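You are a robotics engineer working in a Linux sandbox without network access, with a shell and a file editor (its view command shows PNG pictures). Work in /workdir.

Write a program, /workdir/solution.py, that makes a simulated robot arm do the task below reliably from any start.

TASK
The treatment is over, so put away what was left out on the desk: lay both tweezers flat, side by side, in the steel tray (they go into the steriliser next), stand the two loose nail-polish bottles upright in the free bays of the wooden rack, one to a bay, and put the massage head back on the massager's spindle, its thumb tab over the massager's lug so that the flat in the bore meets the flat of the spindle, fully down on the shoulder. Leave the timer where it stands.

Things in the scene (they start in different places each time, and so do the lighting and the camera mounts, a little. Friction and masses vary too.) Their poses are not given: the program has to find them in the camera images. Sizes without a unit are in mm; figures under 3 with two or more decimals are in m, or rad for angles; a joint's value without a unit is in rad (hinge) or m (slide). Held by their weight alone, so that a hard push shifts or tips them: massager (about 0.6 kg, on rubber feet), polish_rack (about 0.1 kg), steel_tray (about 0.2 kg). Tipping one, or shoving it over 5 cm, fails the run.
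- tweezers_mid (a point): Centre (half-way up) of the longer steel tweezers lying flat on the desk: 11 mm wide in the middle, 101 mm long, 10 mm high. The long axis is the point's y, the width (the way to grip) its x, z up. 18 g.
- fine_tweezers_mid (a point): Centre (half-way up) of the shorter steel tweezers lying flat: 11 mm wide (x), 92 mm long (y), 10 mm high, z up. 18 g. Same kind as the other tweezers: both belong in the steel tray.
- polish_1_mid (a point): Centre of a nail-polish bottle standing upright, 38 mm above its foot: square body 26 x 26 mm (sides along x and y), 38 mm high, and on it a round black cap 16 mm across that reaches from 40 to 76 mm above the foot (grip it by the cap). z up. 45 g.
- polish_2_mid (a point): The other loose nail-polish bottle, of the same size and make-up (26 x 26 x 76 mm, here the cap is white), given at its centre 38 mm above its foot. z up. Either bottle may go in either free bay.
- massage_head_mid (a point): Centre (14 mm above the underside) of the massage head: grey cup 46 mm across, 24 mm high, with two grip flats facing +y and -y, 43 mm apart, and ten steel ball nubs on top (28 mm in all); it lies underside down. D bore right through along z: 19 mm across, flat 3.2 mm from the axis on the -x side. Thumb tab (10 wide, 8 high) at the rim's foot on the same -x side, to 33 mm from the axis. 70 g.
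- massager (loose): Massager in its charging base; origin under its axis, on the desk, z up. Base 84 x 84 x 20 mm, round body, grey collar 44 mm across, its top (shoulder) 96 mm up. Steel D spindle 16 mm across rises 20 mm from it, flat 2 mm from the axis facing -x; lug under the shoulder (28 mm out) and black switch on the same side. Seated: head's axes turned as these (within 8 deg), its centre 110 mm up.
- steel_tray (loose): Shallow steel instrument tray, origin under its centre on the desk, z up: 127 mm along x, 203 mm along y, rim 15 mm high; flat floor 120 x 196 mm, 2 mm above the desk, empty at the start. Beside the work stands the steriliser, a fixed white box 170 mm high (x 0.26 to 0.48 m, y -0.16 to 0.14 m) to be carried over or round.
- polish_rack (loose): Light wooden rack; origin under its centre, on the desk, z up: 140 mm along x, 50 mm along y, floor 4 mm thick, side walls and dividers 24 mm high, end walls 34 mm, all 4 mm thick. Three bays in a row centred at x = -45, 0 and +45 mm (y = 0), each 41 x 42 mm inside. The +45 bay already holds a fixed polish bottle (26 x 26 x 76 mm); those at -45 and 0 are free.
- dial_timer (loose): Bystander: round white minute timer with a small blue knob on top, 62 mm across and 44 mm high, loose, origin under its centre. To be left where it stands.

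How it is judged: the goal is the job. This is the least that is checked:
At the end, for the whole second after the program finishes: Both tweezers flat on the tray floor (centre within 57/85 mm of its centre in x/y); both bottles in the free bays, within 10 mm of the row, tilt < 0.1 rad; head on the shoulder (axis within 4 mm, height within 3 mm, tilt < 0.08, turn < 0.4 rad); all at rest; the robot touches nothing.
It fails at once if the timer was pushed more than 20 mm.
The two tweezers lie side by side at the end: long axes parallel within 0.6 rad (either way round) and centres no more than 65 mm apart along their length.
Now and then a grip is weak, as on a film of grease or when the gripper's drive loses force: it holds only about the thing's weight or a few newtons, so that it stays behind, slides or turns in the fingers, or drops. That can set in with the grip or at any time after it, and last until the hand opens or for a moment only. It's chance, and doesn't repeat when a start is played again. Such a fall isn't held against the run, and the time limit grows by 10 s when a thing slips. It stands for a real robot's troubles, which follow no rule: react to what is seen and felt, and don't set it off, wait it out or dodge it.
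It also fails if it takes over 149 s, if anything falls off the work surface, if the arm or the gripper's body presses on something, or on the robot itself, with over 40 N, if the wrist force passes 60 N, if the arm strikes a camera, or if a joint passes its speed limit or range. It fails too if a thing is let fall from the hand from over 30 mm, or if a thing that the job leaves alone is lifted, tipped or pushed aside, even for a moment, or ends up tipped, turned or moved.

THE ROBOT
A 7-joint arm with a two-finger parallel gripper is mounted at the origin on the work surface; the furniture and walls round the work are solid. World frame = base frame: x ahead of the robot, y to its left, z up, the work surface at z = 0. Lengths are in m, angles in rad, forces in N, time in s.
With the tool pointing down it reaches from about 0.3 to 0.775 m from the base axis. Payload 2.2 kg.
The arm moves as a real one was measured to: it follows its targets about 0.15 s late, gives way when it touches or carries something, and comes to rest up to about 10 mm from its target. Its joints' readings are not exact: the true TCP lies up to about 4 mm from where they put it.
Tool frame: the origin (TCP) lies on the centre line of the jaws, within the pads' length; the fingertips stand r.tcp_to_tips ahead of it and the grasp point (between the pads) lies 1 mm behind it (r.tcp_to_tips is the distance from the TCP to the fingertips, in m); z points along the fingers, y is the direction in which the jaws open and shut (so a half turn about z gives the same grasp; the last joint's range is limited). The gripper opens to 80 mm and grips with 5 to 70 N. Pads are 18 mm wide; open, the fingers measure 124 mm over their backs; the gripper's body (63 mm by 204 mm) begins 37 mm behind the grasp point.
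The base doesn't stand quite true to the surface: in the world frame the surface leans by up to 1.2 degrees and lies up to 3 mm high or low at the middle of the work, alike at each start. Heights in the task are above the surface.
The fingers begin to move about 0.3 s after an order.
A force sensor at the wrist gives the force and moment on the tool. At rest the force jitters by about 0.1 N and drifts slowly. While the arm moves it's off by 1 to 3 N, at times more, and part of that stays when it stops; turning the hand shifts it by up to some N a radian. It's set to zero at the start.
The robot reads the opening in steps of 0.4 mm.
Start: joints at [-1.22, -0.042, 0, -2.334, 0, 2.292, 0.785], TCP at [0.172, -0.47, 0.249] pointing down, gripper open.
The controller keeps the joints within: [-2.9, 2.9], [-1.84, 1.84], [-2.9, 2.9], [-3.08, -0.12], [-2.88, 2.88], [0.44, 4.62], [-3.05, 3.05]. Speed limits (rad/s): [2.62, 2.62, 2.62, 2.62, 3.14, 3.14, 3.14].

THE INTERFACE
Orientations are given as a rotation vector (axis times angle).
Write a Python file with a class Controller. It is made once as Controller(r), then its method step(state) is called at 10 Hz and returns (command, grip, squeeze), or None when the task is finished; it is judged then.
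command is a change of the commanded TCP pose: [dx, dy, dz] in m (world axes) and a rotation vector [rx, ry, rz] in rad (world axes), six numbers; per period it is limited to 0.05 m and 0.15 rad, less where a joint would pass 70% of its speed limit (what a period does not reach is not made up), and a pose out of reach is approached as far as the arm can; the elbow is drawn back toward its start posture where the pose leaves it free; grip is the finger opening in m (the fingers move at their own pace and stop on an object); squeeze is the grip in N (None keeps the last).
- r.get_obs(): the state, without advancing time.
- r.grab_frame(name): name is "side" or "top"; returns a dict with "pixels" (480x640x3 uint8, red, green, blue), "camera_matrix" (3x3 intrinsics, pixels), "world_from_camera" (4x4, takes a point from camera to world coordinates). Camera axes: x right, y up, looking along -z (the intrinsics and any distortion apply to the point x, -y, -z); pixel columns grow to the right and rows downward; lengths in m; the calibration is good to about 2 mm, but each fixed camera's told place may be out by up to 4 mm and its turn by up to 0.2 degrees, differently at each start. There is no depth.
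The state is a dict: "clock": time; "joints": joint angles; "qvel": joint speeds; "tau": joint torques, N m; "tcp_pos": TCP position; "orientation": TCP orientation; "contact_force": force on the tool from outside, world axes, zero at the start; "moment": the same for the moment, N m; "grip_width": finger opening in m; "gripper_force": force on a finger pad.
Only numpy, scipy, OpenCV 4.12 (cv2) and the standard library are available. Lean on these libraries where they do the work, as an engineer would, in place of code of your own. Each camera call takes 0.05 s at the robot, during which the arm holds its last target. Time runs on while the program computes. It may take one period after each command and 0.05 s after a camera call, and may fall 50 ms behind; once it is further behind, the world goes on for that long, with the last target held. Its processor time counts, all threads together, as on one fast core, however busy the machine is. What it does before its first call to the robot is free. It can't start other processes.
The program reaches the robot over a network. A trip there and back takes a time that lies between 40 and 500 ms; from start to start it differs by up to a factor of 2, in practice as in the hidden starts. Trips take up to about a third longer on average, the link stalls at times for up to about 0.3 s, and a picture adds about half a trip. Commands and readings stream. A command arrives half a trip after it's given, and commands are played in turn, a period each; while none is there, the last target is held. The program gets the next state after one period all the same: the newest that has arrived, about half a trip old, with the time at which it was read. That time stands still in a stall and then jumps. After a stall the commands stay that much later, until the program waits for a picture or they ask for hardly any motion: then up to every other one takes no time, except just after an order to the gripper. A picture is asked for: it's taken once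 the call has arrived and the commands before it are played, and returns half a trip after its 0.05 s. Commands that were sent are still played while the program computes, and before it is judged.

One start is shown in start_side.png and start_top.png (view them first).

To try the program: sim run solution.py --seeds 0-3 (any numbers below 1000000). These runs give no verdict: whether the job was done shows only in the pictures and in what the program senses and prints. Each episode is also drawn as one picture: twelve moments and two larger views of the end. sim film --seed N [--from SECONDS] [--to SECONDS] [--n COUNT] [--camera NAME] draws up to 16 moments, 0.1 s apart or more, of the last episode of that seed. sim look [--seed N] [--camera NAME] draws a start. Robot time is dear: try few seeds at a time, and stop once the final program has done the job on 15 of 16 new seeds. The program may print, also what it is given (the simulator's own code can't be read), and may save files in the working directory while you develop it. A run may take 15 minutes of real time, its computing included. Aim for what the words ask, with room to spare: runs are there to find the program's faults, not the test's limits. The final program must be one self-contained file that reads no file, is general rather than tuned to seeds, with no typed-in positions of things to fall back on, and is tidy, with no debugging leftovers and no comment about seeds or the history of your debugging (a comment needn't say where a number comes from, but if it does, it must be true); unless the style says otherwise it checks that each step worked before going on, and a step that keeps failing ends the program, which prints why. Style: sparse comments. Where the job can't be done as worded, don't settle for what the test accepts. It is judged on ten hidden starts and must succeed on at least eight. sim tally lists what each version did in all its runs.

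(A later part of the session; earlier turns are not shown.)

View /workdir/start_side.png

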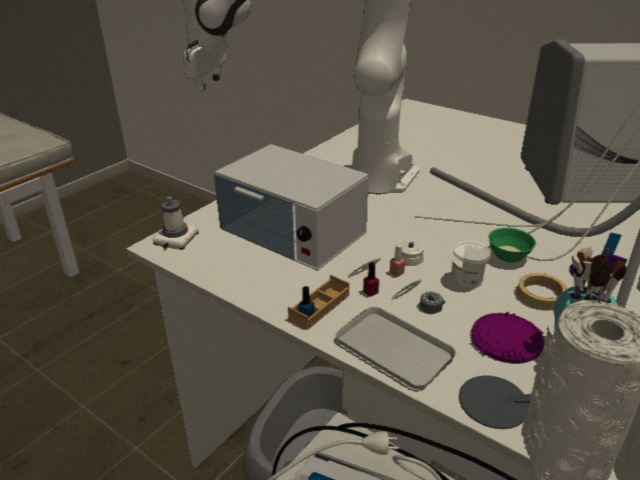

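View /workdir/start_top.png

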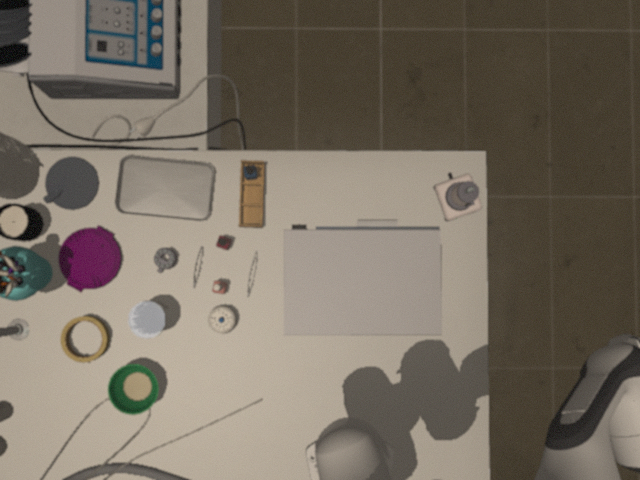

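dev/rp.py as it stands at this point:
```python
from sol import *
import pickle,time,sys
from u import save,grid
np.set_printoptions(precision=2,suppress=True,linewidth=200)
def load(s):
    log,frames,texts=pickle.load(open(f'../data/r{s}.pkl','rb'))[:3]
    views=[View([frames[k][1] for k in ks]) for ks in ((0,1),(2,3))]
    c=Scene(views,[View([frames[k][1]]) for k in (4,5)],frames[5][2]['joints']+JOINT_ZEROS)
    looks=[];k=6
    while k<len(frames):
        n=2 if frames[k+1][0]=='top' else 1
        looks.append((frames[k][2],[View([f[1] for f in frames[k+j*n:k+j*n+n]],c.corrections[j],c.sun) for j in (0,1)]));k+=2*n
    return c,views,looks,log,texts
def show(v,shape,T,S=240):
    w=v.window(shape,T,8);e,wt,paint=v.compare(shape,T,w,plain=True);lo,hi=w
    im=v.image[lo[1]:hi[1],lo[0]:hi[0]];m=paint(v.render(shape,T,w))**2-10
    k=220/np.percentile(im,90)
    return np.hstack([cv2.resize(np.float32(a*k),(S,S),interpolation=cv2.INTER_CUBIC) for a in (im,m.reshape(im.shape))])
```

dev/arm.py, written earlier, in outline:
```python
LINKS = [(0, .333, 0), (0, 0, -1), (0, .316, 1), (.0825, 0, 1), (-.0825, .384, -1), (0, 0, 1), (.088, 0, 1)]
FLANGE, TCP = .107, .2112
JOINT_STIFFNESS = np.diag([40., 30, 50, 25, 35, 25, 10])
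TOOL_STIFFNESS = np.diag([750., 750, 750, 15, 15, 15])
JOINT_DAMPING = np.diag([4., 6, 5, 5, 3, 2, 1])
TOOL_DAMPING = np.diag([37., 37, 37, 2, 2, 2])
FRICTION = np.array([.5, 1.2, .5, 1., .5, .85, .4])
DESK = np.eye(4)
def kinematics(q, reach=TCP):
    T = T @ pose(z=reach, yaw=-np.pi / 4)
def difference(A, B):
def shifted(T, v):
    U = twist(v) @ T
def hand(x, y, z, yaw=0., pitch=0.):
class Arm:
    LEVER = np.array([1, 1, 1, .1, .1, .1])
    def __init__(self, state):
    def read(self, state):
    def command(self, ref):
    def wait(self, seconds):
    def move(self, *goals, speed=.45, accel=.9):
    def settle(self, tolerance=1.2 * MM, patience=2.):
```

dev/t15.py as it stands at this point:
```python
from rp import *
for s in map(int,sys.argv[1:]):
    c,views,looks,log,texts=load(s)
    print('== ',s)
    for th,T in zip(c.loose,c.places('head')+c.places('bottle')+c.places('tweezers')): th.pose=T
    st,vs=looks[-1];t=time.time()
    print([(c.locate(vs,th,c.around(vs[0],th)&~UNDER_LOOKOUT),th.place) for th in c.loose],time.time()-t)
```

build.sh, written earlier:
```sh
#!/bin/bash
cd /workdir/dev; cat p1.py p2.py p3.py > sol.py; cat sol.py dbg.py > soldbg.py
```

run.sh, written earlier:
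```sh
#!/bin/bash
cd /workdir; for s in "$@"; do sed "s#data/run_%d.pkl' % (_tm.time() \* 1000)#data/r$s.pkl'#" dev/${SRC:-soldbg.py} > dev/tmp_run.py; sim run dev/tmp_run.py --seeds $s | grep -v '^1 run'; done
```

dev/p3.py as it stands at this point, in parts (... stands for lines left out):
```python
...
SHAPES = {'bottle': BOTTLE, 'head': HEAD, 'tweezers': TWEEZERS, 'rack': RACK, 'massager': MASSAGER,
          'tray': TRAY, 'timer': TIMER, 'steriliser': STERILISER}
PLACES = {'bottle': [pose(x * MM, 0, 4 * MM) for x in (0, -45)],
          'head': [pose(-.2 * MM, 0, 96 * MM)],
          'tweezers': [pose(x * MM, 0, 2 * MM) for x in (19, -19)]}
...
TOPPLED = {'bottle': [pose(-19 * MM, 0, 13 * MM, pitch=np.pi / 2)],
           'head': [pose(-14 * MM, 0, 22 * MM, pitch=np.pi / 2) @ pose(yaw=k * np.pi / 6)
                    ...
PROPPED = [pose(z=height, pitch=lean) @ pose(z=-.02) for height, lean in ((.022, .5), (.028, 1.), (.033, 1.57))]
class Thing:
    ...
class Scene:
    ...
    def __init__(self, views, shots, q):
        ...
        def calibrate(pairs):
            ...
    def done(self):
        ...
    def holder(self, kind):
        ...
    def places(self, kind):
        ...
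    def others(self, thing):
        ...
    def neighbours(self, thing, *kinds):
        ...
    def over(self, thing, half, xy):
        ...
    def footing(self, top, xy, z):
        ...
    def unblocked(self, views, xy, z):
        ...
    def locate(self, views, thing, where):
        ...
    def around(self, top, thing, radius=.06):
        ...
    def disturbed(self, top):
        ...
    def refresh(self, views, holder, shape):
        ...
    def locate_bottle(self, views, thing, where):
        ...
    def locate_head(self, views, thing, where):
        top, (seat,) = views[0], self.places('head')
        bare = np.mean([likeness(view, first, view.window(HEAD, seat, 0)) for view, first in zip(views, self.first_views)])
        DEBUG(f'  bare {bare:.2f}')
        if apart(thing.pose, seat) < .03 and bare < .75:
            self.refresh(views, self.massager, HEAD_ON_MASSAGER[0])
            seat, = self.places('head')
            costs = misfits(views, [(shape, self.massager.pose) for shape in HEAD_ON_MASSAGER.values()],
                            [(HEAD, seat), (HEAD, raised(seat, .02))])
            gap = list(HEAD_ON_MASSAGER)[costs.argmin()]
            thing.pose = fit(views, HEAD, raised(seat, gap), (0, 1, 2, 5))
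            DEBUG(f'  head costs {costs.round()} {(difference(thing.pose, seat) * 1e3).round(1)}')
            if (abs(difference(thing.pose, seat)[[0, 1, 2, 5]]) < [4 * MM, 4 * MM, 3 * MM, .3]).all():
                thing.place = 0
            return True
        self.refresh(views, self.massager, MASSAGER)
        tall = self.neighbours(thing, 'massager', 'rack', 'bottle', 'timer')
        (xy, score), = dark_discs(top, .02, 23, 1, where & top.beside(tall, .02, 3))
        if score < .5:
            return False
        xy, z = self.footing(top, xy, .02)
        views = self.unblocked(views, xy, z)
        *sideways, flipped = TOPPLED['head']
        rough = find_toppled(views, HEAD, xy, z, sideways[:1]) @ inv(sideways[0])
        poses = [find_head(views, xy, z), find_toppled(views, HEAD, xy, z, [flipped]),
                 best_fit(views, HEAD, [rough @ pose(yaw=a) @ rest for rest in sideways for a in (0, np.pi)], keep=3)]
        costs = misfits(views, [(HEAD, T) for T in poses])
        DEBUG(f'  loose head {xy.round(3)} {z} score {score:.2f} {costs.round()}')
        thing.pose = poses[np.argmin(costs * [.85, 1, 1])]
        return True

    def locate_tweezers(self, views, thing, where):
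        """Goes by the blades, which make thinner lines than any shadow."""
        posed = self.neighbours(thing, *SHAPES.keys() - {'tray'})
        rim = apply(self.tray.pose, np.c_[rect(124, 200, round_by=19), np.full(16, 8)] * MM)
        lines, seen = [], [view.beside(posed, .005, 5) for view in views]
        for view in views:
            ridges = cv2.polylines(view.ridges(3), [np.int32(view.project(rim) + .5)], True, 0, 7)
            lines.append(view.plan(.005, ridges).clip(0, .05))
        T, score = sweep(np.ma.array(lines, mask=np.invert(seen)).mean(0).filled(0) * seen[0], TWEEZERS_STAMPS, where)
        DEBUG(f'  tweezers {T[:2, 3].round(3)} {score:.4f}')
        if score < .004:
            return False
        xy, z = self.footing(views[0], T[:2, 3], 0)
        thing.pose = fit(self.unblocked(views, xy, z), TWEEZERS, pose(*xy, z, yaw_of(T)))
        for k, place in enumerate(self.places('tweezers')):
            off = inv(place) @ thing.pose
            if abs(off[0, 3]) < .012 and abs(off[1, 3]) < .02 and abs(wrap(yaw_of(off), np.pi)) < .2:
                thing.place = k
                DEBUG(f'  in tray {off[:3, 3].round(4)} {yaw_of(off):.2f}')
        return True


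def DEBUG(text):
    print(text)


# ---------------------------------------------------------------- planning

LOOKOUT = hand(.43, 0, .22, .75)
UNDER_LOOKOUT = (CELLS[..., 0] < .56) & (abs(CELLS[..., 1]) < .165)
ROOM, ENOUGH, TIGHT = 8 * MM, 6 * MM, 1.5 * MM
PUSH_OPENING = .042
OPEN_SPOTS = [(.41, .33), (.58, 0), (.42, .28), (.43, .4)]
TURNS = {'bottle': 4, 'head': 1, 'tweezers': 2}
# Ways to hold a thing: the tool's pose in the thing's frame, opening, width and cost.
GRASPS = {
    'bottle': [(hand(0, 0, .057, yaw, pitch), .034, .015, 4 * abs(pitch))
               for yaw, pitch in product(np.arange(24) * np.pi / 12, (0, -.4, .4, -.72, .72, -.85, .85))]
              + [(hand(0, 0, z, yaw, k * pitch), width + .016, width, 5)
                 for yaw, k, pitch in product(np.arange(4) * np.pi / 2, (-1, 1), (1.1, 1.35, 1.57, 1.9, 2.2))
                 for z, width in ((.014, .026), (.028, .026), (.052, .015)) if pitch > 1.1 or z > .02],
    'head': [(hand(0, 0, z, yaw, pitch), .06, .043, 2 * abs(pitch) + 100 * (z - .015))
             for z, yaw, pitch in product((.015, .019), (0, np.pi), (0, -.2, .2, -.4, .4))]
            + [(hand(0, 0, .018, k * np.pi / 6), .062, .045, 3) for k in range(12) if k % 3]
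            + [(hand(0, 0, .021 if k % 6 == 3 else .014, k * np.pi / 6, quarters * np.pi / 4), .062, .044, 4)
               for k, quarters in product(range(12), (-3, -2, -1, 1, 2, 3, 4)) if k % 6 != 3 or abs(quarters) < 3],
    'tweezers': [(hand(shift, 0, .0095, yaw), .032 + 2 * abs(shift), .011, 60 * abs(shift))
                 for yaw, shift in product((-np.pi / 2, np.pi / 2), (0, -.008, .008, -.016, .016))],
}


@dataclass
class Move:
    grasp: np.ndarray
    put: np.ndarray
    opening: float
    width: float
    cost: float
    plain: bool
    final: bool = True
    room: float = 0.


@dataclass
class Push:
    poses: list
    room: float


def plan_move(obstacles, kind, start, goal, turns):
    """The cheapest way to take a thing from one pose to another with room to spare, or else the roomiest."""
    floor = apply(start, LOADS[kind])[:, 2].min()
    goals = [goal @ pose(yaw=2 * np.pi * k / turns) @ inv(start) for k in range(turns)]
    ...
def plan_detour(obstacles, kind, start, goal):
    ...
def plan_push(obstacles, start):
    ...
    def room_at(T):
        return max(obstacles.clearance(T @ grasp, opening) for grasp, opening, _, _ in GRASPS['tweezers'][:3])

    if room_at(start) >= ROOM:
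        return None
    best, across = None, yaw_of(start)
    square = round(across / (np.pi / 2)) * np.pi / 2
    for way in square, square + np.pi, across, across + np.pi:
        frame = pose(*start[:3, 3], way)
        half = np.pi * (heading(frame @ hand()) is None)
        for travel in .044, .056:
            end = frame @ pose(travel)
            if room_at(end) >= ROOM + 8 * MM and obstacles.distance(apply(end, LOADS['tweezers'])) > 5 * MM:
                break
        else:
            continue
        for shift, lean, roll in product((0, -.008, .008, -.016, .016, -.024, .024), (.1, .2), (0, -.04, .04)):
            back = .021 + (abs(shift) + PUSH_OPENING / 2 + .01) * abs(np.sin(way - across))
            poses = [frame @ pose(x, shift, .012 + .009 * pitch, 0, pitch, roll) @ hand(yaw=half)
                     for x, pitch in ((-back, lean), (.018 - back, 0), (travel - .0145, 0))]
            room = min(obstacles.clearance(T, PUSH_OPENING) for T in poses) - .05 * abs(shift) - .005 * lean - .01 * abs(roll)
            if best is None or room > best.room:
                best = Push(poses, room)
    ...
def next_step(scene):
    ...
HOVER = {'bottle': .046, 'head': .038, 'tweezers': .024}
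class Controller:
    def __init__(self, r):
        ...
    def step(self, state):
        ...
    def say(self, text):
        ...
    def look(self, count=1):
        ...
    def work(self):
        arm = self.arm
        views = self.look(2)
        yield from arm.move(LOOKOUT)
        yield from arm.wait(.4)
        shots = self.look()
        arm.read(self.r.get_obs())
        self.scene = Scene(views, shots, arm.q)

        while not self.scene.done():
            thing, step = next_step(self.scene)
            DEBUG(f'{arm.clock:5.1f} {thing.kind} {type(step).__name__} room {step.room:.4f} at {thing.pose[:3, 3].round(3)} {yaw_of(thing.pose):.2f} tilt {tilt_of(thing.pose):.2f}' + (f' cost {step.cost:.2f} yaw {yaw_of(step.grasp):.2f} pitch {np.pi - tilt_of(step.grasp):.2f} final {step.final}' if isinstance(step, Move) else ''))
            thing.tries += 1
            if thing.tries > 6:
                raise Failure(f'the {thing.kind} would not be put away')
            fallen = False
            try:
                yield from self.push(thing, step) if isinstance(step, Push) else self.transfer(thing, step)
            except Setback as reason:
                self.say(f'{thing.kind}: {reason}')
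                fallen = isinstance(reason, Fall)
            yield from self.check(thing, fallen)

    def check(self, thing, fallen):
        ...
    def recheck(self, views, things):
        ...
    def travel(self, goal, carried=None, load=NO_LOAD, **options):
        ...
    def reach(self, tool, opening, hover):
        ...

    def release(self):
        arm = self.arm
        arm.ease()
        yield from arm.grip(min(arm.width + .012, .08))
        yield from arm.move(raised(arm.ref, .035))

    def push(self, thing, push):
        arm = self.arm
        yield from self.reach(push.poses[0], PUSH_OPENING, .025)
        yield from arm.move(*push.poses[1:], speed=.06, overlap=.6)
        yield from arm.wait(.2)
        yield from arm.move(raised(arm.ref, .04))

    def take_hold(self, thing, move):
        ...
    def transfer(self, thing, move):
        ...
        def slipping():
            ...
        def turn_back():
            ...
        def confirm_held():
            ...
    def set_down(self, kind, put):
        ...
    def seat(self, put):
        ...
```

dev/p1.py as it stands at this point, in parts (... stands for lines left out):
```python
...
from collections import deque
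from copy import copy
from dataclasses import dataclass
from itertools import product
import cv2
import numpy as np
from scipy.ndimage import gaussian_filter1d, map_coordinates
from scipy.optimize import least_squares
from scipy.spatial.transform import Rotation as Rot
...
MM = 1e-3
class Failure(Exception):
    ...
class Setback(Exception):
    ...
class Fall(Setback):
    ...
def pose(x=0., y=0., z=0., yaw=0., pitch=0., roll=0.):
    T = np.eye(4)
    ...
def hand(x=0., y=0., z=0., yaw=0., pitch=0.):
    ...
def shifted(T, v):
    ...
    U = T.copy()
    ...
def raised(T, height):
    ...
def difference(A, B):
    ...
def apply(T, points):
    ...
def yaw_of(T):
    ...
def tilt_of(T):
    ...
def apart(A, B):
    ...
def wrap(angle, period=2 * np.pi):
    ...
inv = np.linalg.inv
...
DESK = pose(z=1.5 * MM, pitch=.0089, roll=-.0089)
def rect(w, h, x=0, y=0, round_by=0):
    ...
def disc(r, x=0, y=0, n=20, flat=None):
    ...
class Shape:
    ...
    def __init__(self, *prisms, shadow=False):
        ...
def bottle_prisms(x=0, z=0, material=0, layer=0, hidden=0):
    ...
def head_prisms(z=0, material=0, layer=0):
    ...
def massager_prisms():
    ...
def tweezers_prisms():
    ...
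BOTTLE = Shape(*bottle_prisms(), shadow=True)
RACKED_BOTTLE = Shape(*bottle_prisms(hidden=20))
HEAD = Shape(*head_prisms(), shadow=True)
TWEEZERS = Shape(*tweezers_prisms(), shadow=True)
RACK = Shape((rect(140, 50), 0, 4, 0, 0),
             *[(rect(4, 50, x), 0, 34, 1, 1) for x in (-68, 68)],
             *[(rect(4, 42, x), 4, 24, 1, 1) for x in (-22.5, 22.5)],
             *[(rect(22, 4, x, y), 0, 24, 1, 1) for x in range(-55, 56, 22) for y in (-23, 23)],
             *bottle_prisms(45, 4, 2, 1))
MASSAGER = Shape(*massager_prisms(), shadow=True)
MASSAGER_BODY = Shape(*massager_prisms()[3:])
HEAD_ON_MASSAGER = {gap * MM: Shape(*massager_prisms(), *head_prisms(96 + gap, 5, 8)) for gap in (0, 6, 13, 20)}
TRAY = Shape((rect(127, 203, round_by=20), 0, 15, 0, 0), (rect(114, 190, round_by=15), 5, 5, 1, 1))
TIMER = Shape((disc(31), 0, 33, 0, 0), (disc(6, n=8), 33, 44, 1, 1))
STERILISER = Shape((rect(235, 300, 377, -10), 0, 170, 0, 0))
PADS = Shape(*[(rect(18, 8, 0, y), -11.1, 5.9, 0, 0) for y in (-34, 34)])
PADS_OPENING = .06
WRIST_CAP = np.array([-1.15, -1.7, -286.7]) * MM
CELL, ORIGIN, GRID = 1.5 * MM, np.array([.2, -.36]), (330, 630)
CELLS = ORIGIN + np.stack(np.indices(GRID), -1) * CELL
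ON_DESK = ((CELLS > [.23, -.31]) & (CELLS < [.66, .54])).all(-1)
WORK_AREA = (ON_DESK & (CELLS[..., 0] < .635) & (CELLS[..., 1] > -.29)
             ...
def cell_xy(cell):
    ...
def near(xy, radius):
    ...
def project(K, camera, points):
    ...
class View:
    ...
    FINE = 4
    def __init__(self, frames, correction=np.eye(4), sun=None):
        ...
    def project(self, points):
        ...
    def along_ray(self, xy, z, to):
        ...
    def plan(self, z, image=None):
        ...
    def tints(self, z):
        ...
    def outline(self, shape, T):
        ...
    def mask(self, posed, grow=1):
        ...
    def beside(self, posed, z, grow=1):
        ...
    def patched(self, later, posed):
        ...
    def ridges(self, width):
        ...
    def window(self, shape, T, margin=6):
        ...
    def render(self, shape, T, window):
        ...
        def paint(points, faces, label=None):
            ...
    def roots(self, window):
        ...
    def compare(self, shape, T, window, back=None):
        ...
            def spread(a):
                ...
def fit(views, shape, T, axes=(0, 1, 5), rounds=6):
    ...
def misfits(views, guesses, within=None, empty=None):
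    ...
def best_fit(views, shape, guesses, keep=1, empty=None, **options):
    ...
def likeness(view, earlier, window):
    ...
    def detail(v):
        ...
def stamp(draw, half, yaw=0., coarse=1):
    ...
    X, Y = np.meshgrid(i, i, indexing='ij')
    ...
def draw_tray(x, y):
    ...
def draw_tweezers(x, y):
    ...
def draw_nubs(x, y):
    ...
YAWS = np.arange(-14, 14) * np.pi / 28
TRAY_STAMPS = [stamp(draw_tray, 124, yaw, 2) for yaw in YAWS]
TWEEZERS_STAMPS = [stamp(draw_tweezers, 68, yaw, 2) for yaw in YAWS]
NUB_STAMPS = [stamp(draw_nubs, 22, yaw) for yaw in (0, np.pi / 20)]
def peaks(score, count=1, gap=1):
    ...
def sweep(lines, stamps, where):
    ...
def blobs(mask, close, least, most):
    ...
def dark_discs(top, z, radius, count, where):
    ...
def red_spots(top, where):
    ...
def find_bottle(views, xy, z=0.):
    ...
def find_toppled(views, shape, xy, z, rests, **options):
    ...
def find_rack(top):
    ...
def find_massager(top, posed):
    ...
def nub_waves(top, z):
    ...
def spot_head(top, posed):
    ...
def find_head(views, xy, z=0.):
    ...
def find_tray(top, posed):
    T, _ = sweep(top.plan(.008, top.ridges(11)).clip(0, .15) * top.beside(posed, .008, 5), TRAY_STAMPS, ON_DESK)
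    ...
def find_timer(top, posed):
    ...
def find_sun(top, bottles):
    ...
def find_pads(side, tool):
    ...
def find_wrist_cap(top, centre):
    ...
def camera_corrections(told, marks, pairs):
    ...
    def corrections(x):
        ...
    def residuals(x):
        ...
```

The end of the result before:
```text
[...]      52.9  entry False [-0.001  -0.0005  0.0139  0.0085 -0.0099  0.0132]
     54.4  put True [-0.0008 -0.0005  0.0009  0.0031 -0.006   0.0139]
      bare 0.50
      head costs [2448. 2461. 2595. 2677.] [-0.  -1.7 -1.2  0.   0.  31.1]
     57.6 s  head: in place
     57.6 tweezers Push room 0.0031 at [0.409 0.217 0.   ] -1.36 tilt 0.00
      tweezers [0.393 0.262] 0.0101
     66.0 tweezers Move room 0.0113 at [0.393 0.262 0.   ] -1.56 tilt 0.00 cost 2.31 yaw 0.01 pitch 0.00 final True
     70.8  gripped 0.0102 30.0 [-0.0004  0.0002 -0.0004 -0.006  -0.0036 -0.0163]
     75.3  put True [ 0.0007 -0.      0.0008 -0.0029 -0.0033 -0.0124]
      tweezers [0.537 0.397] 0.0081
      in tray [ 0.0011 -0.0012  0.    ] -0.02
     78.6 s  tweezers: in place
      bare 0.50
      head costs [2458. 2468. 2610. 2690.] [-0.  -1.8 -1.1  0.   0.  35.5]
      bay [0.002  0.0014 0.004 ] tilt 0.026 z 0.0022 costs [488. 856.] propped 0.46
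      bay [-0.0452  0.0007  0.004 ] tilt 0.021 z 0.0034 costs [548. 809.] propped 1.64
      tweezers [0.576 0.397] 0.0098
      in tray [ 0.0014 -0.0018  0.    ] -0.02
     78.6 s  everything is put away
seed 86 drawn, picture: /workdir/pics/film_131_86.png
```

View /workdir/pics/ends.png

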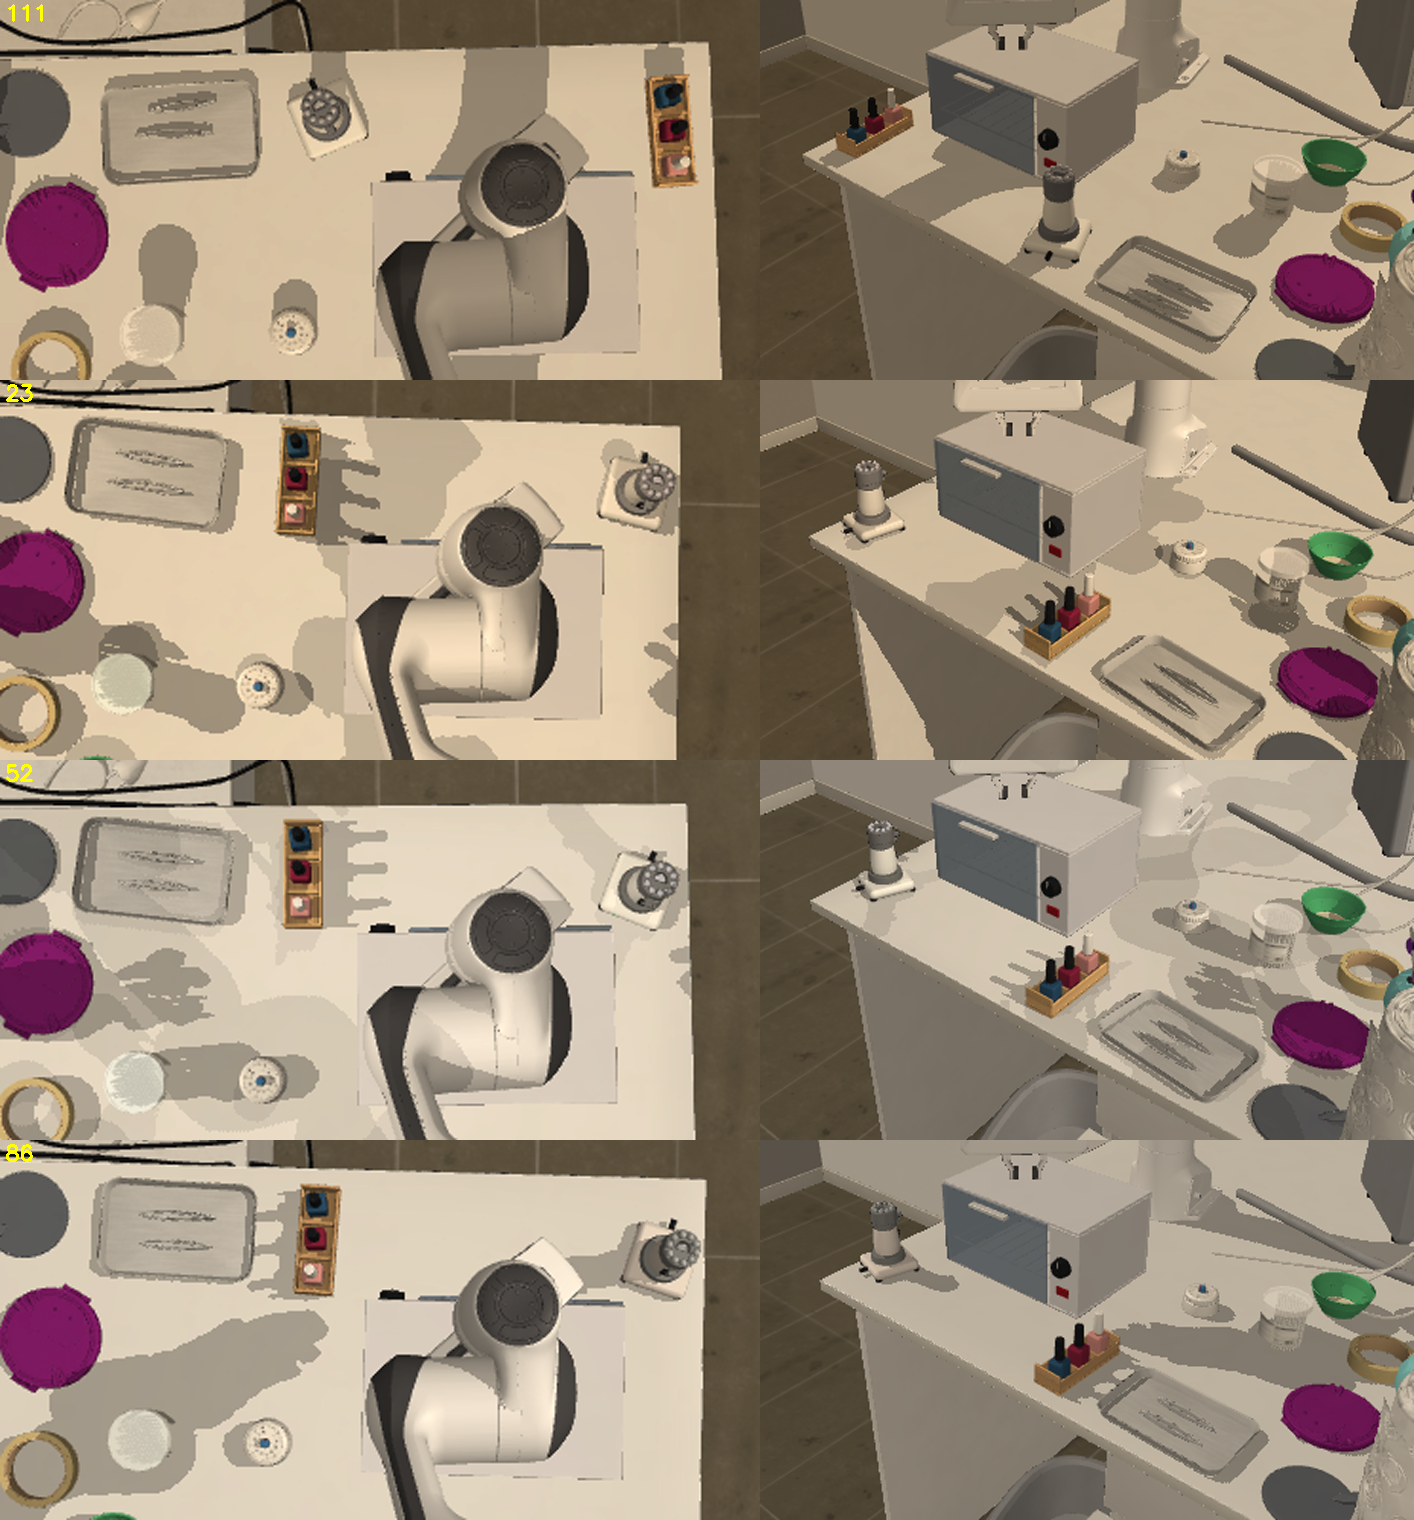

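```bash
cd /workdir/dev && cp ../data/r111.pkl ../data/r911.pkl && cat > t32.py <<'E'
from rp import *
import sol
sol.DEBUG=lambda t:None
from multiprocessing import Pool
C2=CELLS[::2,::2]+CELL/2
def maps(c,V,posed,bottles,first=None):
    rim=apply(c.tray.pose,np.c_[rect(124,200,round_by=19),np.full(16,8)]*MM)
    seen=[v.beside(posed,.005,5) for v in V];M={}
    ok=np.ones((len(YAWS),*C2.shape[:2]),bool)
    for b in bottles:
        d=C2-b
        for k,y in enumerate(YAWS): ok[k]&=(abs(d@[np.cos(y),np.sin(y)])>.015)|(np.hypot(*d.transpose(2,0,1))>.13)
    for w,cl in ((3,.05),(7,.12),(9,.12),(13,.12)):
        L=[]
        for k,v in enumerate(V):
            r=v.ridges(w)
            r=cv2.polylines(r,[np.int32(v.project(rim)+.5)],True,0,7)
            L.append(v.plan(.005,r).clip(0,cl))
        l=np.float32(np.ma.array(L,mask=np.invert(seen)).mean(0).filled(0)*seen[0])
        l=cv2.resize(l,None,fx=.5,fy=.5,interpolation=cv2.INTER_AREA)
        M[w]=np.array([cv2.filter2D(l,-1,s) for s in TWEEZERS_STAMPS])*ok
    out={f'{w}':M[w].max(0) for w in M}
    for w in (7,9,13):
        for k in (.2,.5): out[f'3+{k}*{w}']=(M[3]+k*M[w]).max(0)
    return out
def one(s):
    c,V,looks,log,texts=load(s);res=[]
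    posed=[(SHAPES[o.kind],o.pose) for o in [c.fixtures[0],c.rack,c.massager,c.fixtures[5],*c.loose[:3]]]
    fixed=apply(c.rack.pose,[.045,0,0])[:2]
    M=maps(c,V,posed,[fixed]+[b.pose[:2,3] for b in c.loose[1:3]])
    T=[near([.39,y],.02)[::2,::2] for y in (.21,.33)]
    far=(~((abs(CELLS[...,0]-.39)<.1)&((abs(CELLS[...,1]-.21)<.025)|(abs(CELLS[...,1]-.33)<.025)))&V[0].beside([(TRAY,c.tray.pose)],0))[::2,::2]
    res.append((f'{s}',{k:(m[far].max(),min(m[t].max() for t in T)) for k,m in M.items()}))
    puts=[t for t,x in texts if 'tweezers: in place' in x]
    if s==911: puts=[61.9]
    if puts:
        st,W=min(looks,key=lambda l:abs(l[0]['clock']-puts[0]));P=c.places('tweezers')[0]
        loc=apply(inv(P),np.dstack([CELLS,np.zeros(GRID)]));t=((abs(loc[...,0])<.008)&(abs(loc[...,1])<.012))[::2,::2]
        far=(~((abs(loc[...,0])<.016)&(abs(loc[...,1])<.09))&near(P[:2,3],.1)&(CELLS[...,0]>.48))[::2,::2]
        M=maps(c,W,posed[:4],[fixed])
        res.append((f'tray{s}',{k:(m[far].max(),m[t].max()) for k,m in M.items()}))
    return res
if __name__=='__main__':
    R=sum(Pool(4).map(one,[0,1,2,3,5,6,7,8,16,17,911,*range(20,90)]),[])
    for part in (0,1):
      Q=[r for r in R if r[0].startswith('tray')==part]
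      for k in Q[0][1]:
        a=np.array([r[1][k] for r in Q]);v=a[:,0]/a[:,1];o=np.argsort(-v)[:5];print(f'{k:10} {np.median(v):.2f} false {a[:,0].max():.3f} true {a[:,1].min():.3f}',[(Q[i][0],round(float(v[i]),2)) for i in o])
E
OMP_NUM_THREADS=1 python3 t32.py
```

```text
3          0.12 false 0.005 true 0.008 [('20', 0.5), ('23', 0.45), ('52', 0.4), ('86', 0.4), ('70', 0.35)]
7          0.16 false 0.039 true 0.027 [('23', 1.48), ('52', 1.01), ('20', 1.0), ('86', 0.87), ('87', 0.78)]
9          0.16 false 0.043 true 0.031 [('52', 1.18), ('23', 1.14), ('20', 0.95), ('25', 0.88), ('87', 0.85)]
13         0.22 false 0.055 true 0.025 [('23', 2.22), ('52', 1.58), ('86', 1.43), ('20', 1.15), ('25', 1.04)]
3+0.2*7    0.12 false 0.011 true 0.013 [('23', 0.72), ('20', 0.72), ('86', 0.6), ('52', 0.51), ('87', 0.42)]
3+0.5*7    0.13 false 0.021 true 0.021 [('23', 1.01), ('20', 0.84), ('86', 0.71), ('52', 0.68), ('87', 0.56)]
3+0.2*9    0.12 false 0.012 true 0.015 [('20', 0.73), ('23', 0.63), ('52', 0.63), ('86', 0.55), ('87', 0.43)]
3+0.5*9    0.12 false 0.024 true 0.024 [('23', 0.85), ('20', 0.84), ('52', 0.8), ('86', 0.63), ('25', 0.58)]
3+0.2*13   0.12 false 0.013 true 0.013 [('23', 1.03), ('52', 0.84), ('20', 0.77), ('86', 0.73), ('25', 0.47)]
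3+0.5*13   0.14 false 0.030 true 0.019 [('23', 1.46), ('52', 1.23), ('86', 1.03), ('20', 0.89), ('87', 0.71)]
3          0.13 false 0.006 true 0.004 [('tray911', 1.29), ('tray52', 0.72), ('tray23', 0.3), ('tray86', 0.21), ('tray6', 0.13)]
7          0.15 false 0.035 true 0.024 [('tray911', 0.85), ('tray52', 0.81), ('tray23', 0.67), ('tray86', 0.31), ('tray1', 0.17)]
9          0.15 false 0.056 true 0.035 [('tray52', 1.0), ('tray23', 0.97), ('tray911', 0.57), ('tray86', 0.32), ('tray3', 0.17)]
13         0.21 false 0.074 true 0.038 [('tray52', 1.72), ('tray23', 1.41), ('tray86', 0.58), ('tray911', 0.52), ('tray3', 0.26)]
3+0.2*7    0.12 false 0.013 true 0.009 [('tray911', 1.06), ('tray52', 0.77), ('tray23', 0.46), ('tray86', 0.24), ('tray3', 0.13)]
3+0.5*7    0.13 false 0.022 true 0.016 [('tray911', 0.97), ('tray52', 0.79), ('tray23', 0.54), ('tray86', 0.27), ('tray3', 0.14)]
3+0.2*9    0.11 false 0.015 true 0.011 [('tray911', 0.8), ('tray52', 0.73), ('tray23', 0.6), ('tray86', 0.25), ('tray16', 0.12)]
3+0.5*9    0.12 false 0.032 true 0.021 [('tray52', 0.83), ('tray23', 0.75), ('tray911', 0.66), ('tray86', 0.27), ('tray5', 0.12)]
3+0.2*13   0.12 false 0.019 true 0.011 [('tray52', 1.05), ('tray23', 0.79), ('tray911', 0.71), ('tray86', 0.39), ('tray3', 0.12)]
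3+0.5*13   0.12 false 0.041 true 0.022 [('tray52', 1.35), ('tray23', 1.06), ('tray911', 0.56), ('tray86', 0.47), ('tray3', 0.15)]
```

```bash
cd /workdir/dev && sed -i 's/beside(\[(TRAY,c.tray.pose)\],0)/beside([(TRAY,c.tray.pose)],0,21)/' t32.py && python3 - <<'E'
s=open('t32.py').read()
s=s.replace("    puts=[t for","    m=M['3+0.2*9']\n    if m[far].max()>.005: print(s,cell_xy(2*np.array(np.unravel_index((m*far).argmax(),m.shape))),m[far].max(),[m[t].max() for t in T])\n    puts=[t for")
open('t32.py','w').write(s)
E
OMP_NUM_THREADS=1 python3 t32.py | grep -v tray
```

```text
21 [0.36 0.3 ] 0.0053514168 [np.float32(0.033385076), np.float32(0.034686737)]
23 [0.58 0.13] 0.009795429 [np.float32(0.015477091), np.float32(0.027635252)]
25 [0.39 0.27] 0.010026809 [np.float32(0.024593186), np.float32(0.031601947)]
44 [0.4  0.29] 0.007513682 [np.float32(0.02799039), np.float32(0.03294141)]
63 [0.35 0.29] 0.0055534737 [np.float32(0.027683299), np.float32(0.03028459)]
65 [ 0.57 -0.2 ] 0.0074104676 [np.float32(0.03231498), np.float32(0.029931512)]
68 [0.4  0.27] 0.0096667595 [np.float32(0.0270622), np.float32(0.030542385)]
2 [0.46 0.24] 0.011009036 [np.float32(0.029235568), np.float32(0.031217545)]
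52 [0.36 0.44] 0.009200945 [np.float32(0.017875332), np.float32(0.014541334)]
56 [0.32 0.29] 0.009298257 [np.float32(0.02534423), np.float32(0.030994888)]
77 [0.46 0.3 ] 0.0062449533 [np.float32(0.028995384), np.float32(0.0345013)]
911 [0.53 0.26] 0.009320116 [np.float32(0.025397563), np.float32(0.032273397)]
20 [0.42 0.44] 0.011774027 [np.float32(0.023388783), np.float32(0.01605278)]
45 [0.31 0.24] 0.007028813 [np.float32(0.021233466), np.float32(0.026855612)]
50 [0.45 0.24] 0.006950927 [np.float32(0.025713403), np.float32(0.030769441)]
70 [0.39 0.24] 0.007993222 [np.float32(0.024185471), np.float32(0.02399779)]
72 [0.24 0.09] 0.005247525 [np.float32(0.028062161), np.float32(0.034264978)]
74 [0.42 0.44] 0.0077919606 [np.float32(0.02428073), np.float32(0.030703796)]
87 [0.4  0.29] 0.010393702 [np.float32(0.024052493), np.float32(0.026984941)]
29 [0.34 0.3 ] 0.0055481857 [np.float32(0.030985266), np.float32(0.03606502)]
30 [ 0.57 -0.18] 0.0073419297 [np.float32(0.030661527), np.float32(0.027696382)]
33 [0.44 0.3 ] 0.0057138167 [np.float32(0.03286192), np.float32(0.03312106)]
60 [0.61 0.16] 0.0055514425 [np.float32(0.023773303), np.float32(0.026411008)]
86 [0.4  0.44] 0.009987614 [np.float32(0.022117428), np.float32(0.018146116)]
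3          0.12 false 0.005 true 0.008 [('20', 0.5), ('23', 0.45), ('52', 0.4), ('86', 0.4), ('70', 0.35)]
7          0.16 false 0.039 true 0.027 [('23', 1.48), ('52', 1.01), ('20', 1.0), ('86', 0.87), ('87', 0.78)]
9          0.16 false 0.043 true 0.031 [('52', 1.18), ('23', 1.14), ('20', 0.95), ('25', 0.88), ('87', 0.85)]
13         0.22 false 0.051 true 0.025 [('23', 1.67), ('52', 1.58), ('86', 1.43), ('20', 1.15), ('25', 1.04)]
3+0.2*7    0.12 false 0.011 true 0.013 [('23', 0.72), ('20', 0.72), ('86', 0.6), ('52', 0.51), ('87', 0.42)]
3+0.5*7    0.13 false 0.021 true 0.021 [('23', 1.01), ('20', 0.84), ('86', 0.71), ('52', 0.68), ('87', 0.56)]
3+0.2*9    0.12 false 0.012 true 0.015 [('20', 0.73), ('23', 0.63), ('52', 0.63), ('86', 0.55), ('87', 0.43)]
3+0.5*9    0.12 false 0.024 true 0.024 [('23', 0.85), ('20', 0.84), ('52', 0.8), ('86', 0.63), ('25', 0.58)]
3+0.2*13   0.12 false 0.013 true 0.013 [('52', 0.84), ('20', 0.77), ('23', 0.74), ('86', 0.73), ('25', 0.47)]
3+0.5*13   0.14 false 0.027 true 0.019 [('52', 1.23), ('23', 1.09), ('86', 1.03), ('20', 0.89), ('87', 0.71)]
```

```bash
cd /workdir/dev && sed -i 's/for b in bottles:/for b in []:/; s/for w in (7,9,13):/for w in (9,):/; s/for k in (.2,.5)/for k in (.1,.15,.2)/; s/((3,.05),(7,.12),(9,.12),(13,.12))/((3,.05),(9,.12))/; s/>.005: print/>.015: print/; s/,0,21)/,0,1)/' t32.py; OMP_NUM_THREADS=1 python3 t32.py
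```

```text
3          0.12 false 0.005 true 0.008 [('20', 0.5), ('23', 0.45), ('52', 0.44), ('86', 0.41), ('70', 0.39)]
9          0.16 false 0.049 true 0.031 [('52', 1.32), ('23', 1.29), ('20', 0.99), ('25', 0.88), ('911', 0.87)]
3+0.1*9    0.12 false 0.008 true 0.012 [('20', 0.67), ('23', 0.57), ('86', 0.52), ('52', 0.51), ('45', 0.43)]
3+0.15*9   0.12 false 0.010 true 0.013 [('20', 0.72), ('23', 0.65), ('52', 0.58), ('86', 0.55), ('45', 0.47)]
3+0.2*9    0.12 false 0.012 true 0.015 [('20', 0.76), ('23', 0.73), ('52', 0.64), ('86', 0.58), ('45', 0.49)]
3          0.13 false 0.006 true 0.004 [('tray911', 1.29), ('tray52', 0.72), ('tray23', 0.3), ('tray86', 0.21), ('tray6', 0.13)]
9          0.15 false 0.056 true 0.035 [('tray52', 1.0), ('tray23', 0.97), ('tray911', 0.57), ('tray86', 0.32), ('tray3', 0.17)]
3+0.1*9    0.11 false 0.010 true 0.007 [('tray911', 0.93), ('tray52', 0.73), ('tray23', 0.49), ('tray86', 0.23), ('tray16', 0.12)]
3+0.15*9   0.11 false 0.013 true 0.009 [('tray911', 0.85), ('tray52', 0.73), ('tray23', 0.56), ('tray86', 0.24), ('tray16', 0.12)]
3+0.2*9    0.11 false 0.015 true 0.011 [('tray911', 0.8), ('tray52', 0.73), ('tray23', 0.6), ('tray86', 0.25), ('tray16', 0.12)]
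```

```bash
cd /workdir/dev && python3 - <<'E'
s=open('p3.py').read()
def rep(a,b):
    global s
    assert s.count(a)==1,a
    s=s.replace(a,b)
old=s[s.index("    def locate_tweezers("):s.index("        xy, z = self.footing(views[0], T[:2, 3], 0)")]
new='''    def locate_tweezers(self, views, thing, where):
        """Goes mainly by the blades, which make thinner lines than shadows do, and favours the expected spot."""
        posed = self.neighbours(thing, *SHAPES.keys() - {'tray'})
        rim = apply(self.tray.pose, np.c_[rect(124, 200, round_by=19), np.full(16, 8)] * MM)
        lines, seen = [], [view.beside(posed, .005, 5) for view in views]
        for view in views:
            off_rim = cv2.polylines(np.ones_like(view.image[..., 0]), [np.int32(view.project(rim) + .5)], True, 0, 7)
            thin, broad = (view.plan(.005, view.ridges(width) * off_rim) for width in (3, 9))
            lines.append(thin.clip(0, .05) + .15 * broad.clip(0, .12))
        lines = np.ma.array(lines, mask=np.invert(seen)).mean(0).filled(0) * seen[0]
        T, score = sweep(lines, TWEEZERS_STAMPS, where * (1 + near(thing.pose[:2, 3], .012)))
        DEBUG(f'  tweezers {T[:2, 3].round(3)} {score:.4f}')
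        if score < .008:
            return False
'''
s=s.replace(old,new)
rep("abs(off[0, 3]) < .012 and abs(off[1, 3]) < .02 and abs(wrap(yaw_of(off), np.pi)) < .2:","abs(off[0, 3]) < .014 and abs(off[1, 3]) < .025 and abs(wrap(yaw_of(off), np.pi)) < .2:")
rep("< [4 * MM, 4 * MM, 3 * MM, .3]","< [5 * MM, 5 * MM, 3 * MM, .3]")
rep("    poses: list\n","    poses: list\n    end: np.ndarray\n")
rep("Push(poses, room)","Push(poses, end, room)")
rep("self.push(step)","self.push(thing, step)")
rep("def push(self, push)","def push(self, thing, push)")
rep('''        yield from arm.wait(.2)
        yield from arm.move(raised(arm.ref, .04))
''','''        yield from arm.wait(.2)
        thing.pose = push.end
        yield from arm.move(raised(arm.ref, .04))
''')
open('p3.py','w').write(s)
s=open('p1.py').read()
rep("for gap in (0, 6, 13, 20)","for gap in (0, 12, 20)")
open('p1.py','w').write(s)
E
./build.sh; OMP_NUM_THREADS=1 python3 t31.py | grep '\[\|FAIL\|room'; OMP_NUM_THREADS=1 python3 t15.py 23 52 86 16 2 | grep -v "bay\|bare"; ./run.sh 111 76 | cut -c1-150
```

```text
81 hM11 bM10 bM14 tM16 tP7 tM8 [array([-0.92,  4.68, -0.81,  2.12,  0.35,  0.68, -0.28, -0.66,  0.63, -0.11,  0.26, -0.74])]
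  tweezers [0.39 0.33] 0.0247
  tweezers [0.39 0.2 ] 0.0136
==  23
  head costs [2471. 2649. 2595.] [-0.3  1.6  0.2  0.   0.   6.4]
  tweezers [0.58 0.4 ] 0.0455
  in tray [ 0. -0.  0.] -0.04
  tweezers [0.54 0.41] 0.0324
  in tray [ 0. -0.  0.] -0.02
[(True, 0), (True, 0), (True, 1), (True, 0), (True, 1)] 1.2108044624328613
  tweezers [0.38 0.21] 0.0157
  tweezers [0.39 0.33] 0.0130
==  52
  head costs [2639. 2785. 2761.] [-0.5  1.1 -0.3  0.   0.  32.9]
  tweezers [0.58 0.4 ] 0.0322
  in tray [ 0. -0.  0.] 0.01
  tweezers [0.54 0.4 ] 0.0374
  in tray [ 0. -0.  0.] 0.03
[(True, 0), (True, 0), (True, 1), (True, 0), (True, 1)] 1.0882117748260498
  tweezers [0.39 0.22] 0.0189
  tweezers [0.4  0.33] 0.0158
==  86
  head costs [2458. 2591. 2690.] [-0.  -1.8 -1.1  0.   0.  35.5]
  tweezers [0.58 0.4 ] 0.0362
  in tray [ 0. -0.  0.] -0.02
  tweezers [0.54 0.4 ] 0.0318
  in tray [ 0. -0.  0.] -0.02
[(True, 0), (True, 0), (True, 1), (True, 0), (True, 1)] 1.2564475536346436
  tweezers [0.38 0.33] 0.0323
  tweezers [0.4  0.21] 0.0285
==  16
  head costs [1583. 1748. 1820.] [  1.7  -1.3  -0.1   0.    0.  -21.9]
  tweezers [0.58 0.4 ] 0.0544
  in tray [ 0. -0.  0.] -0.02
  tweezers [0.54 0.4 ] 0.0525
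  in tray [ 0. -0.  0.] -0.04
[(True, 0), (True, 0), (True, 1), (True, 0), (True, 1)] 1.1120634078979492
  tweezers [0.4  0.33] 0.0276
  tweezers [0.4  0.21] 0.0261
==  2
  head costs [2924. 3052. 3019.] [  1.1   1.2  -1.3   0.    0.  -15.4]
  tweezers [0.57 0.39] 0.0567
  in tray [ 0. -0.  0.] -0.03
  tweezers [0.53 0.4 ] 0.0530
  in tray [ 0. -0.  0.] -0.02
[(True, 0), (True, 0), (True, 1), (True, 0), (True, 1)] 1.299180507659912
seed 111: ran (99.91 s, 5.13 s of it while the program computed)
  peaks (forces smoothed over 0.04 s; joint_speed as a share of its limit): {'wrist_N': 9.01, 'joint_speed': 0.58}
  printed:
      tweezers [0.396 0.334] 0.0287
      tweezers [0.393 0.208] 0.0227
      4.7 head Move room 0.0093 at [0.403 0.395 0.   ] 0.42 tilt 0.00 cost 1.19 yaw 0.42 pitch 0.20 final True
     10.8  gripped 0.0431 30.0 [-0.     -0.0002 -0.0006 -0.0049 -0.0038 -0.0069]
     11.6 s    ** pad force 8.95 w 0.0431 at [0.405 0.397 0.07 ]
     13.7 s  head: it slipped out of the fingers
      bare 0.99
      loose head [0.43  0.424] 0.0 score 0.71 [2256. 2513. 2887.]
     15.8 head Move room 0.0100 at [0.428 0.43  0.   ] 2.16 tilt 0.00 cost 5.82 yaw 2.68 pitch 0.00 final True
     23.1  gripped 0.0442 30.0 [ 0.0004 -0.0008 -0.0004 -0.0066 -0.003   0.0028]
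     28.2  entry False [-0.0002  0.0001  0.0141  0.0078  0.0028  0.0137]
     29.6  put True [-0.0004 -0.0001  0.0005  0.0051  0.0007  0.0076]
      bare 0.60
      head costs [1702. 1981. 1956.] [ -0.1   0.    0.    0.    0.  -22. ]
     32.3 s  head: in place
     32.3 bottle Move room 0.0139 at [0.453 0.266 0.   ] -0.20 tilt 0.00 cost 1.33 yaw -0.46 pitch 0.00 final True
     38.0  gripped 0.0147 30.0 [ 0.0003 -0.0006 -0.0007 -0.0107 -0.006  -0.0047]
     43.4  put True [ 0.0004  0.0003  0.0002  0.0071 -0.0053  0.0146]
      bay [-0.0005  0.0016  0.004 ] tilt 0.046 z 0.0008 costs [ 653. 1191.] propped 0.93
     46.4 s  bottle: in place
     46.4 bottle Move room 0.0126 at [0.357 0.274 0.   ] 0.19 tilt 0.00 cost 1.56 yaw -0.59 pitch 0.00 final True
     52.6  gripped 0.0147 30.0 [-0.0002 -0.0012 -0.0009 -0.0113 -0.0101 -0.0032]
     58.2  put True [ 0.0008  0.0006  0.0004  0.0093 -0.0074  0.0046]
      bay [-0.0445  0.0023  0.004 ] tilt 0.066 z 0.0027 costs [ 377. 1020.] propped 0.54
     62.3 s  bottle: in place
     62.3 tweezers Move room 0.0165 at [0.397 0.333 0.   ] -1.44 tilt 0.00 cost 2.20 yaw 0.13 pitch 0.00 final True
     67.5  gripped 0.0102 30.0 [-0.0002 -0.0002 -0.0002 -0.004  -0.0027 -0.0132]
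     72.0  put True [ 0.0007  0.0001  0.0009 -0.0039 -0.0032 -0.0143]
      tweezers [0.582 0.391] 0.0171
      in tray [ 0.0035 -0.0038  0.    ] -0.02
     75.6 s  tweezers: in place
     75.6 tweezers Push room 0.0097 at [0.39  0.209 0.   ] 1.49 tilt 0.00
      tweezers [0.396 0.253] 0.0528
     83.6 tweezers Move room 0.0085 at [0.392 0.253 0.   ] 1.44 tilt 0.00 cost 3.07 yaw -0.13 pitch 0.00 final True
     88.7  gripped 0.0102 30.0 [-0.0004  0.0002 -0.0003 -0.0058 -0.0036 -0.0157]
     93.4  put True [ 0.0005 -0.0001  0.0009 -0.0032 -0.0031 -0.0133]
      tweezers [0.549 0.391] 0.0182
      in tray [0.0059 0.     0.    ] -0.00
     96.7 s  tweezers: in place
      bare 0.60
      head costs [1708. 1986. 1963.] [ -0.1   0.    0.    0.    0.  -21. ]
      bay [-0.0005  0.0011  0.004 ] tilt 0.041 z 0.0011 costs [ 600. 1008.] propped 0.42
      bay [-0.0444  0.0022  0.004 ] tilt 0.060 z 0.0027 costs [353. 725.] propped 0.33
      tweezers [0.585 0.388] 0.0164
      in tray [ 0.005  -0.0045  0.    ] -0.04
     96.7 s  everything is put away
seed 111 drawn, picture: /workdir/pics/film_132_111.png
seed 76: ran (87.11 s, 4.86 s of it while the program computed)
  peaks (forces smoothed over 0.04 s; joint_speed as a share of its limit): {'wrist_N': 9.31, 'joint_speed': 0.57}
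  printed:
      tweezers [0.381 0.334] 0.0278
      tweezers [0.378 0.211] 0.0168
      4.6 bottle Move room 0.0187 at [0.44  0.269 0.   ] 0.36 tilt 0.00 cost 1.32 yaw 0.10 pitch 0.00 final True
     10.8  gripped 0.0147 30.0 [-0.0003 -0.0001 -0.0009 -0.0065 -0.0036 -0.0171]
     16.3  put True [ 0.0005  0.0003  0.0002  0.0083 -0.0053  0.0134]
      bay [0.0024 0.0036 0.004 ] tilt 0.057 z 0.0021 costs [438. 830.] propped 0.51
     19.6 s  bottle: in place
     19.6 bottle Move room 0.0143 at [0.363 0.27  0.   ] -0.17 tilt 0.00 cost 1.56 yaw 2.19 pitch 0.00 final True
     25.8  gripped 0.0147 30.0 [ 0.0003 -0.0007 -0.0001 -0.005  -0.0014  0.0018]
     31.2  put True [ 0.0007  0.0002  0.0002  0.0098 -0.0034  0.0085]
      bay [-0.0422  0.0026  0.004 ] tilt 0.057 z 0.0030 costs [410. 783.] propped 0.39
     35.3 s  bottle: in place
     35.3 tweezers Push room 0.0086 at [0.385 0.209 0.   ] 1.39 tilt 0.00
      tweezers [0.378 0.256] 0.0441
     43.6 tweezers Move room 0.0121 at [0.383 0.255 0.   ] -1.59 tilt 0.00 cost 2.49 yaw -0.02 pitch 0.00 final True
     48.9  gripped 0.0102 30.0 [-0.0002  0.0005  0.     -0.0038 -0.004  -0.0159]
     53.8  put True [ 0.0007  0.0001  0.001  -0.0043 -0.0035 -0.0152]
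      tweezers [0.567 0.427] 0.0319
      in tray [-0.0042  0.0016  0.    ] -0.02
     57.5 s  tweezers: in place
     57.5 tweezers Move room 0.0040 at [0.384 0.335 0.   ] -1.47 tilt 0.00 cost 2.32 yaw 0.10 pitch 0.00 final True
     62.8  gripped 0.0102 30.0 [-0.0004 -0.0001 -0.0004 -0.006  -0.0054 -0.0131]
     67.3  put True [ 0.0006  0.0001  0.0009 -0.0035 -0.0039 -0.0137]
      tweezers [0.528 0.427] 0.0252
      in tray [-0.0082  0.0007  0.    ] -0.08
     70.8 s  tweezers: in place
     70.8 head Move room 0.0110 at [0.405 0.388 0.   ] -0.15 tilt 0.00 cost 1.56 yaw -0.15 pitch 0.00 final True
     76.3  gripped 0.0431 30.0 [-0.0001  0.0001 -0.0004 -0.0055 -0.0063 -0.0139]
     80.0  entry False [-0.0003 -0.0003  0.0139  0.0028 -0.0063  0.009 ]
     81.5  put True [-0.0001 -0.0004  0.0006  0.0003 -0.0076  0.002 ]
      bare 0.52
      head costs [1910. 2063. 2144.] [ 1.   0.1 -1.8  0.   0.  -1.3]
     84.1 s  head: in place
      bay [0.0029 0.0038 0.004 ] tilt 0.051 z 0.0024 costs [419. 833.] propped 0.51
      bay [-0.042   0.0026  0.004 ] tilt 0.055 z 0.0030 costs [414. 796.] propped 0.38
      tweezers [0.528 0.427] 0.0245
      in tray [-0.0087  0.0006  0.    ] -0.08
      tweezers [0.567 0.43 ] 0.0302
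      in tray [-0.0042  0.0016  0.    ] -0.02
     84.1 s  everything is put away
seed 76 drawn, picture: /workdir/pics/film_133_76.png
```

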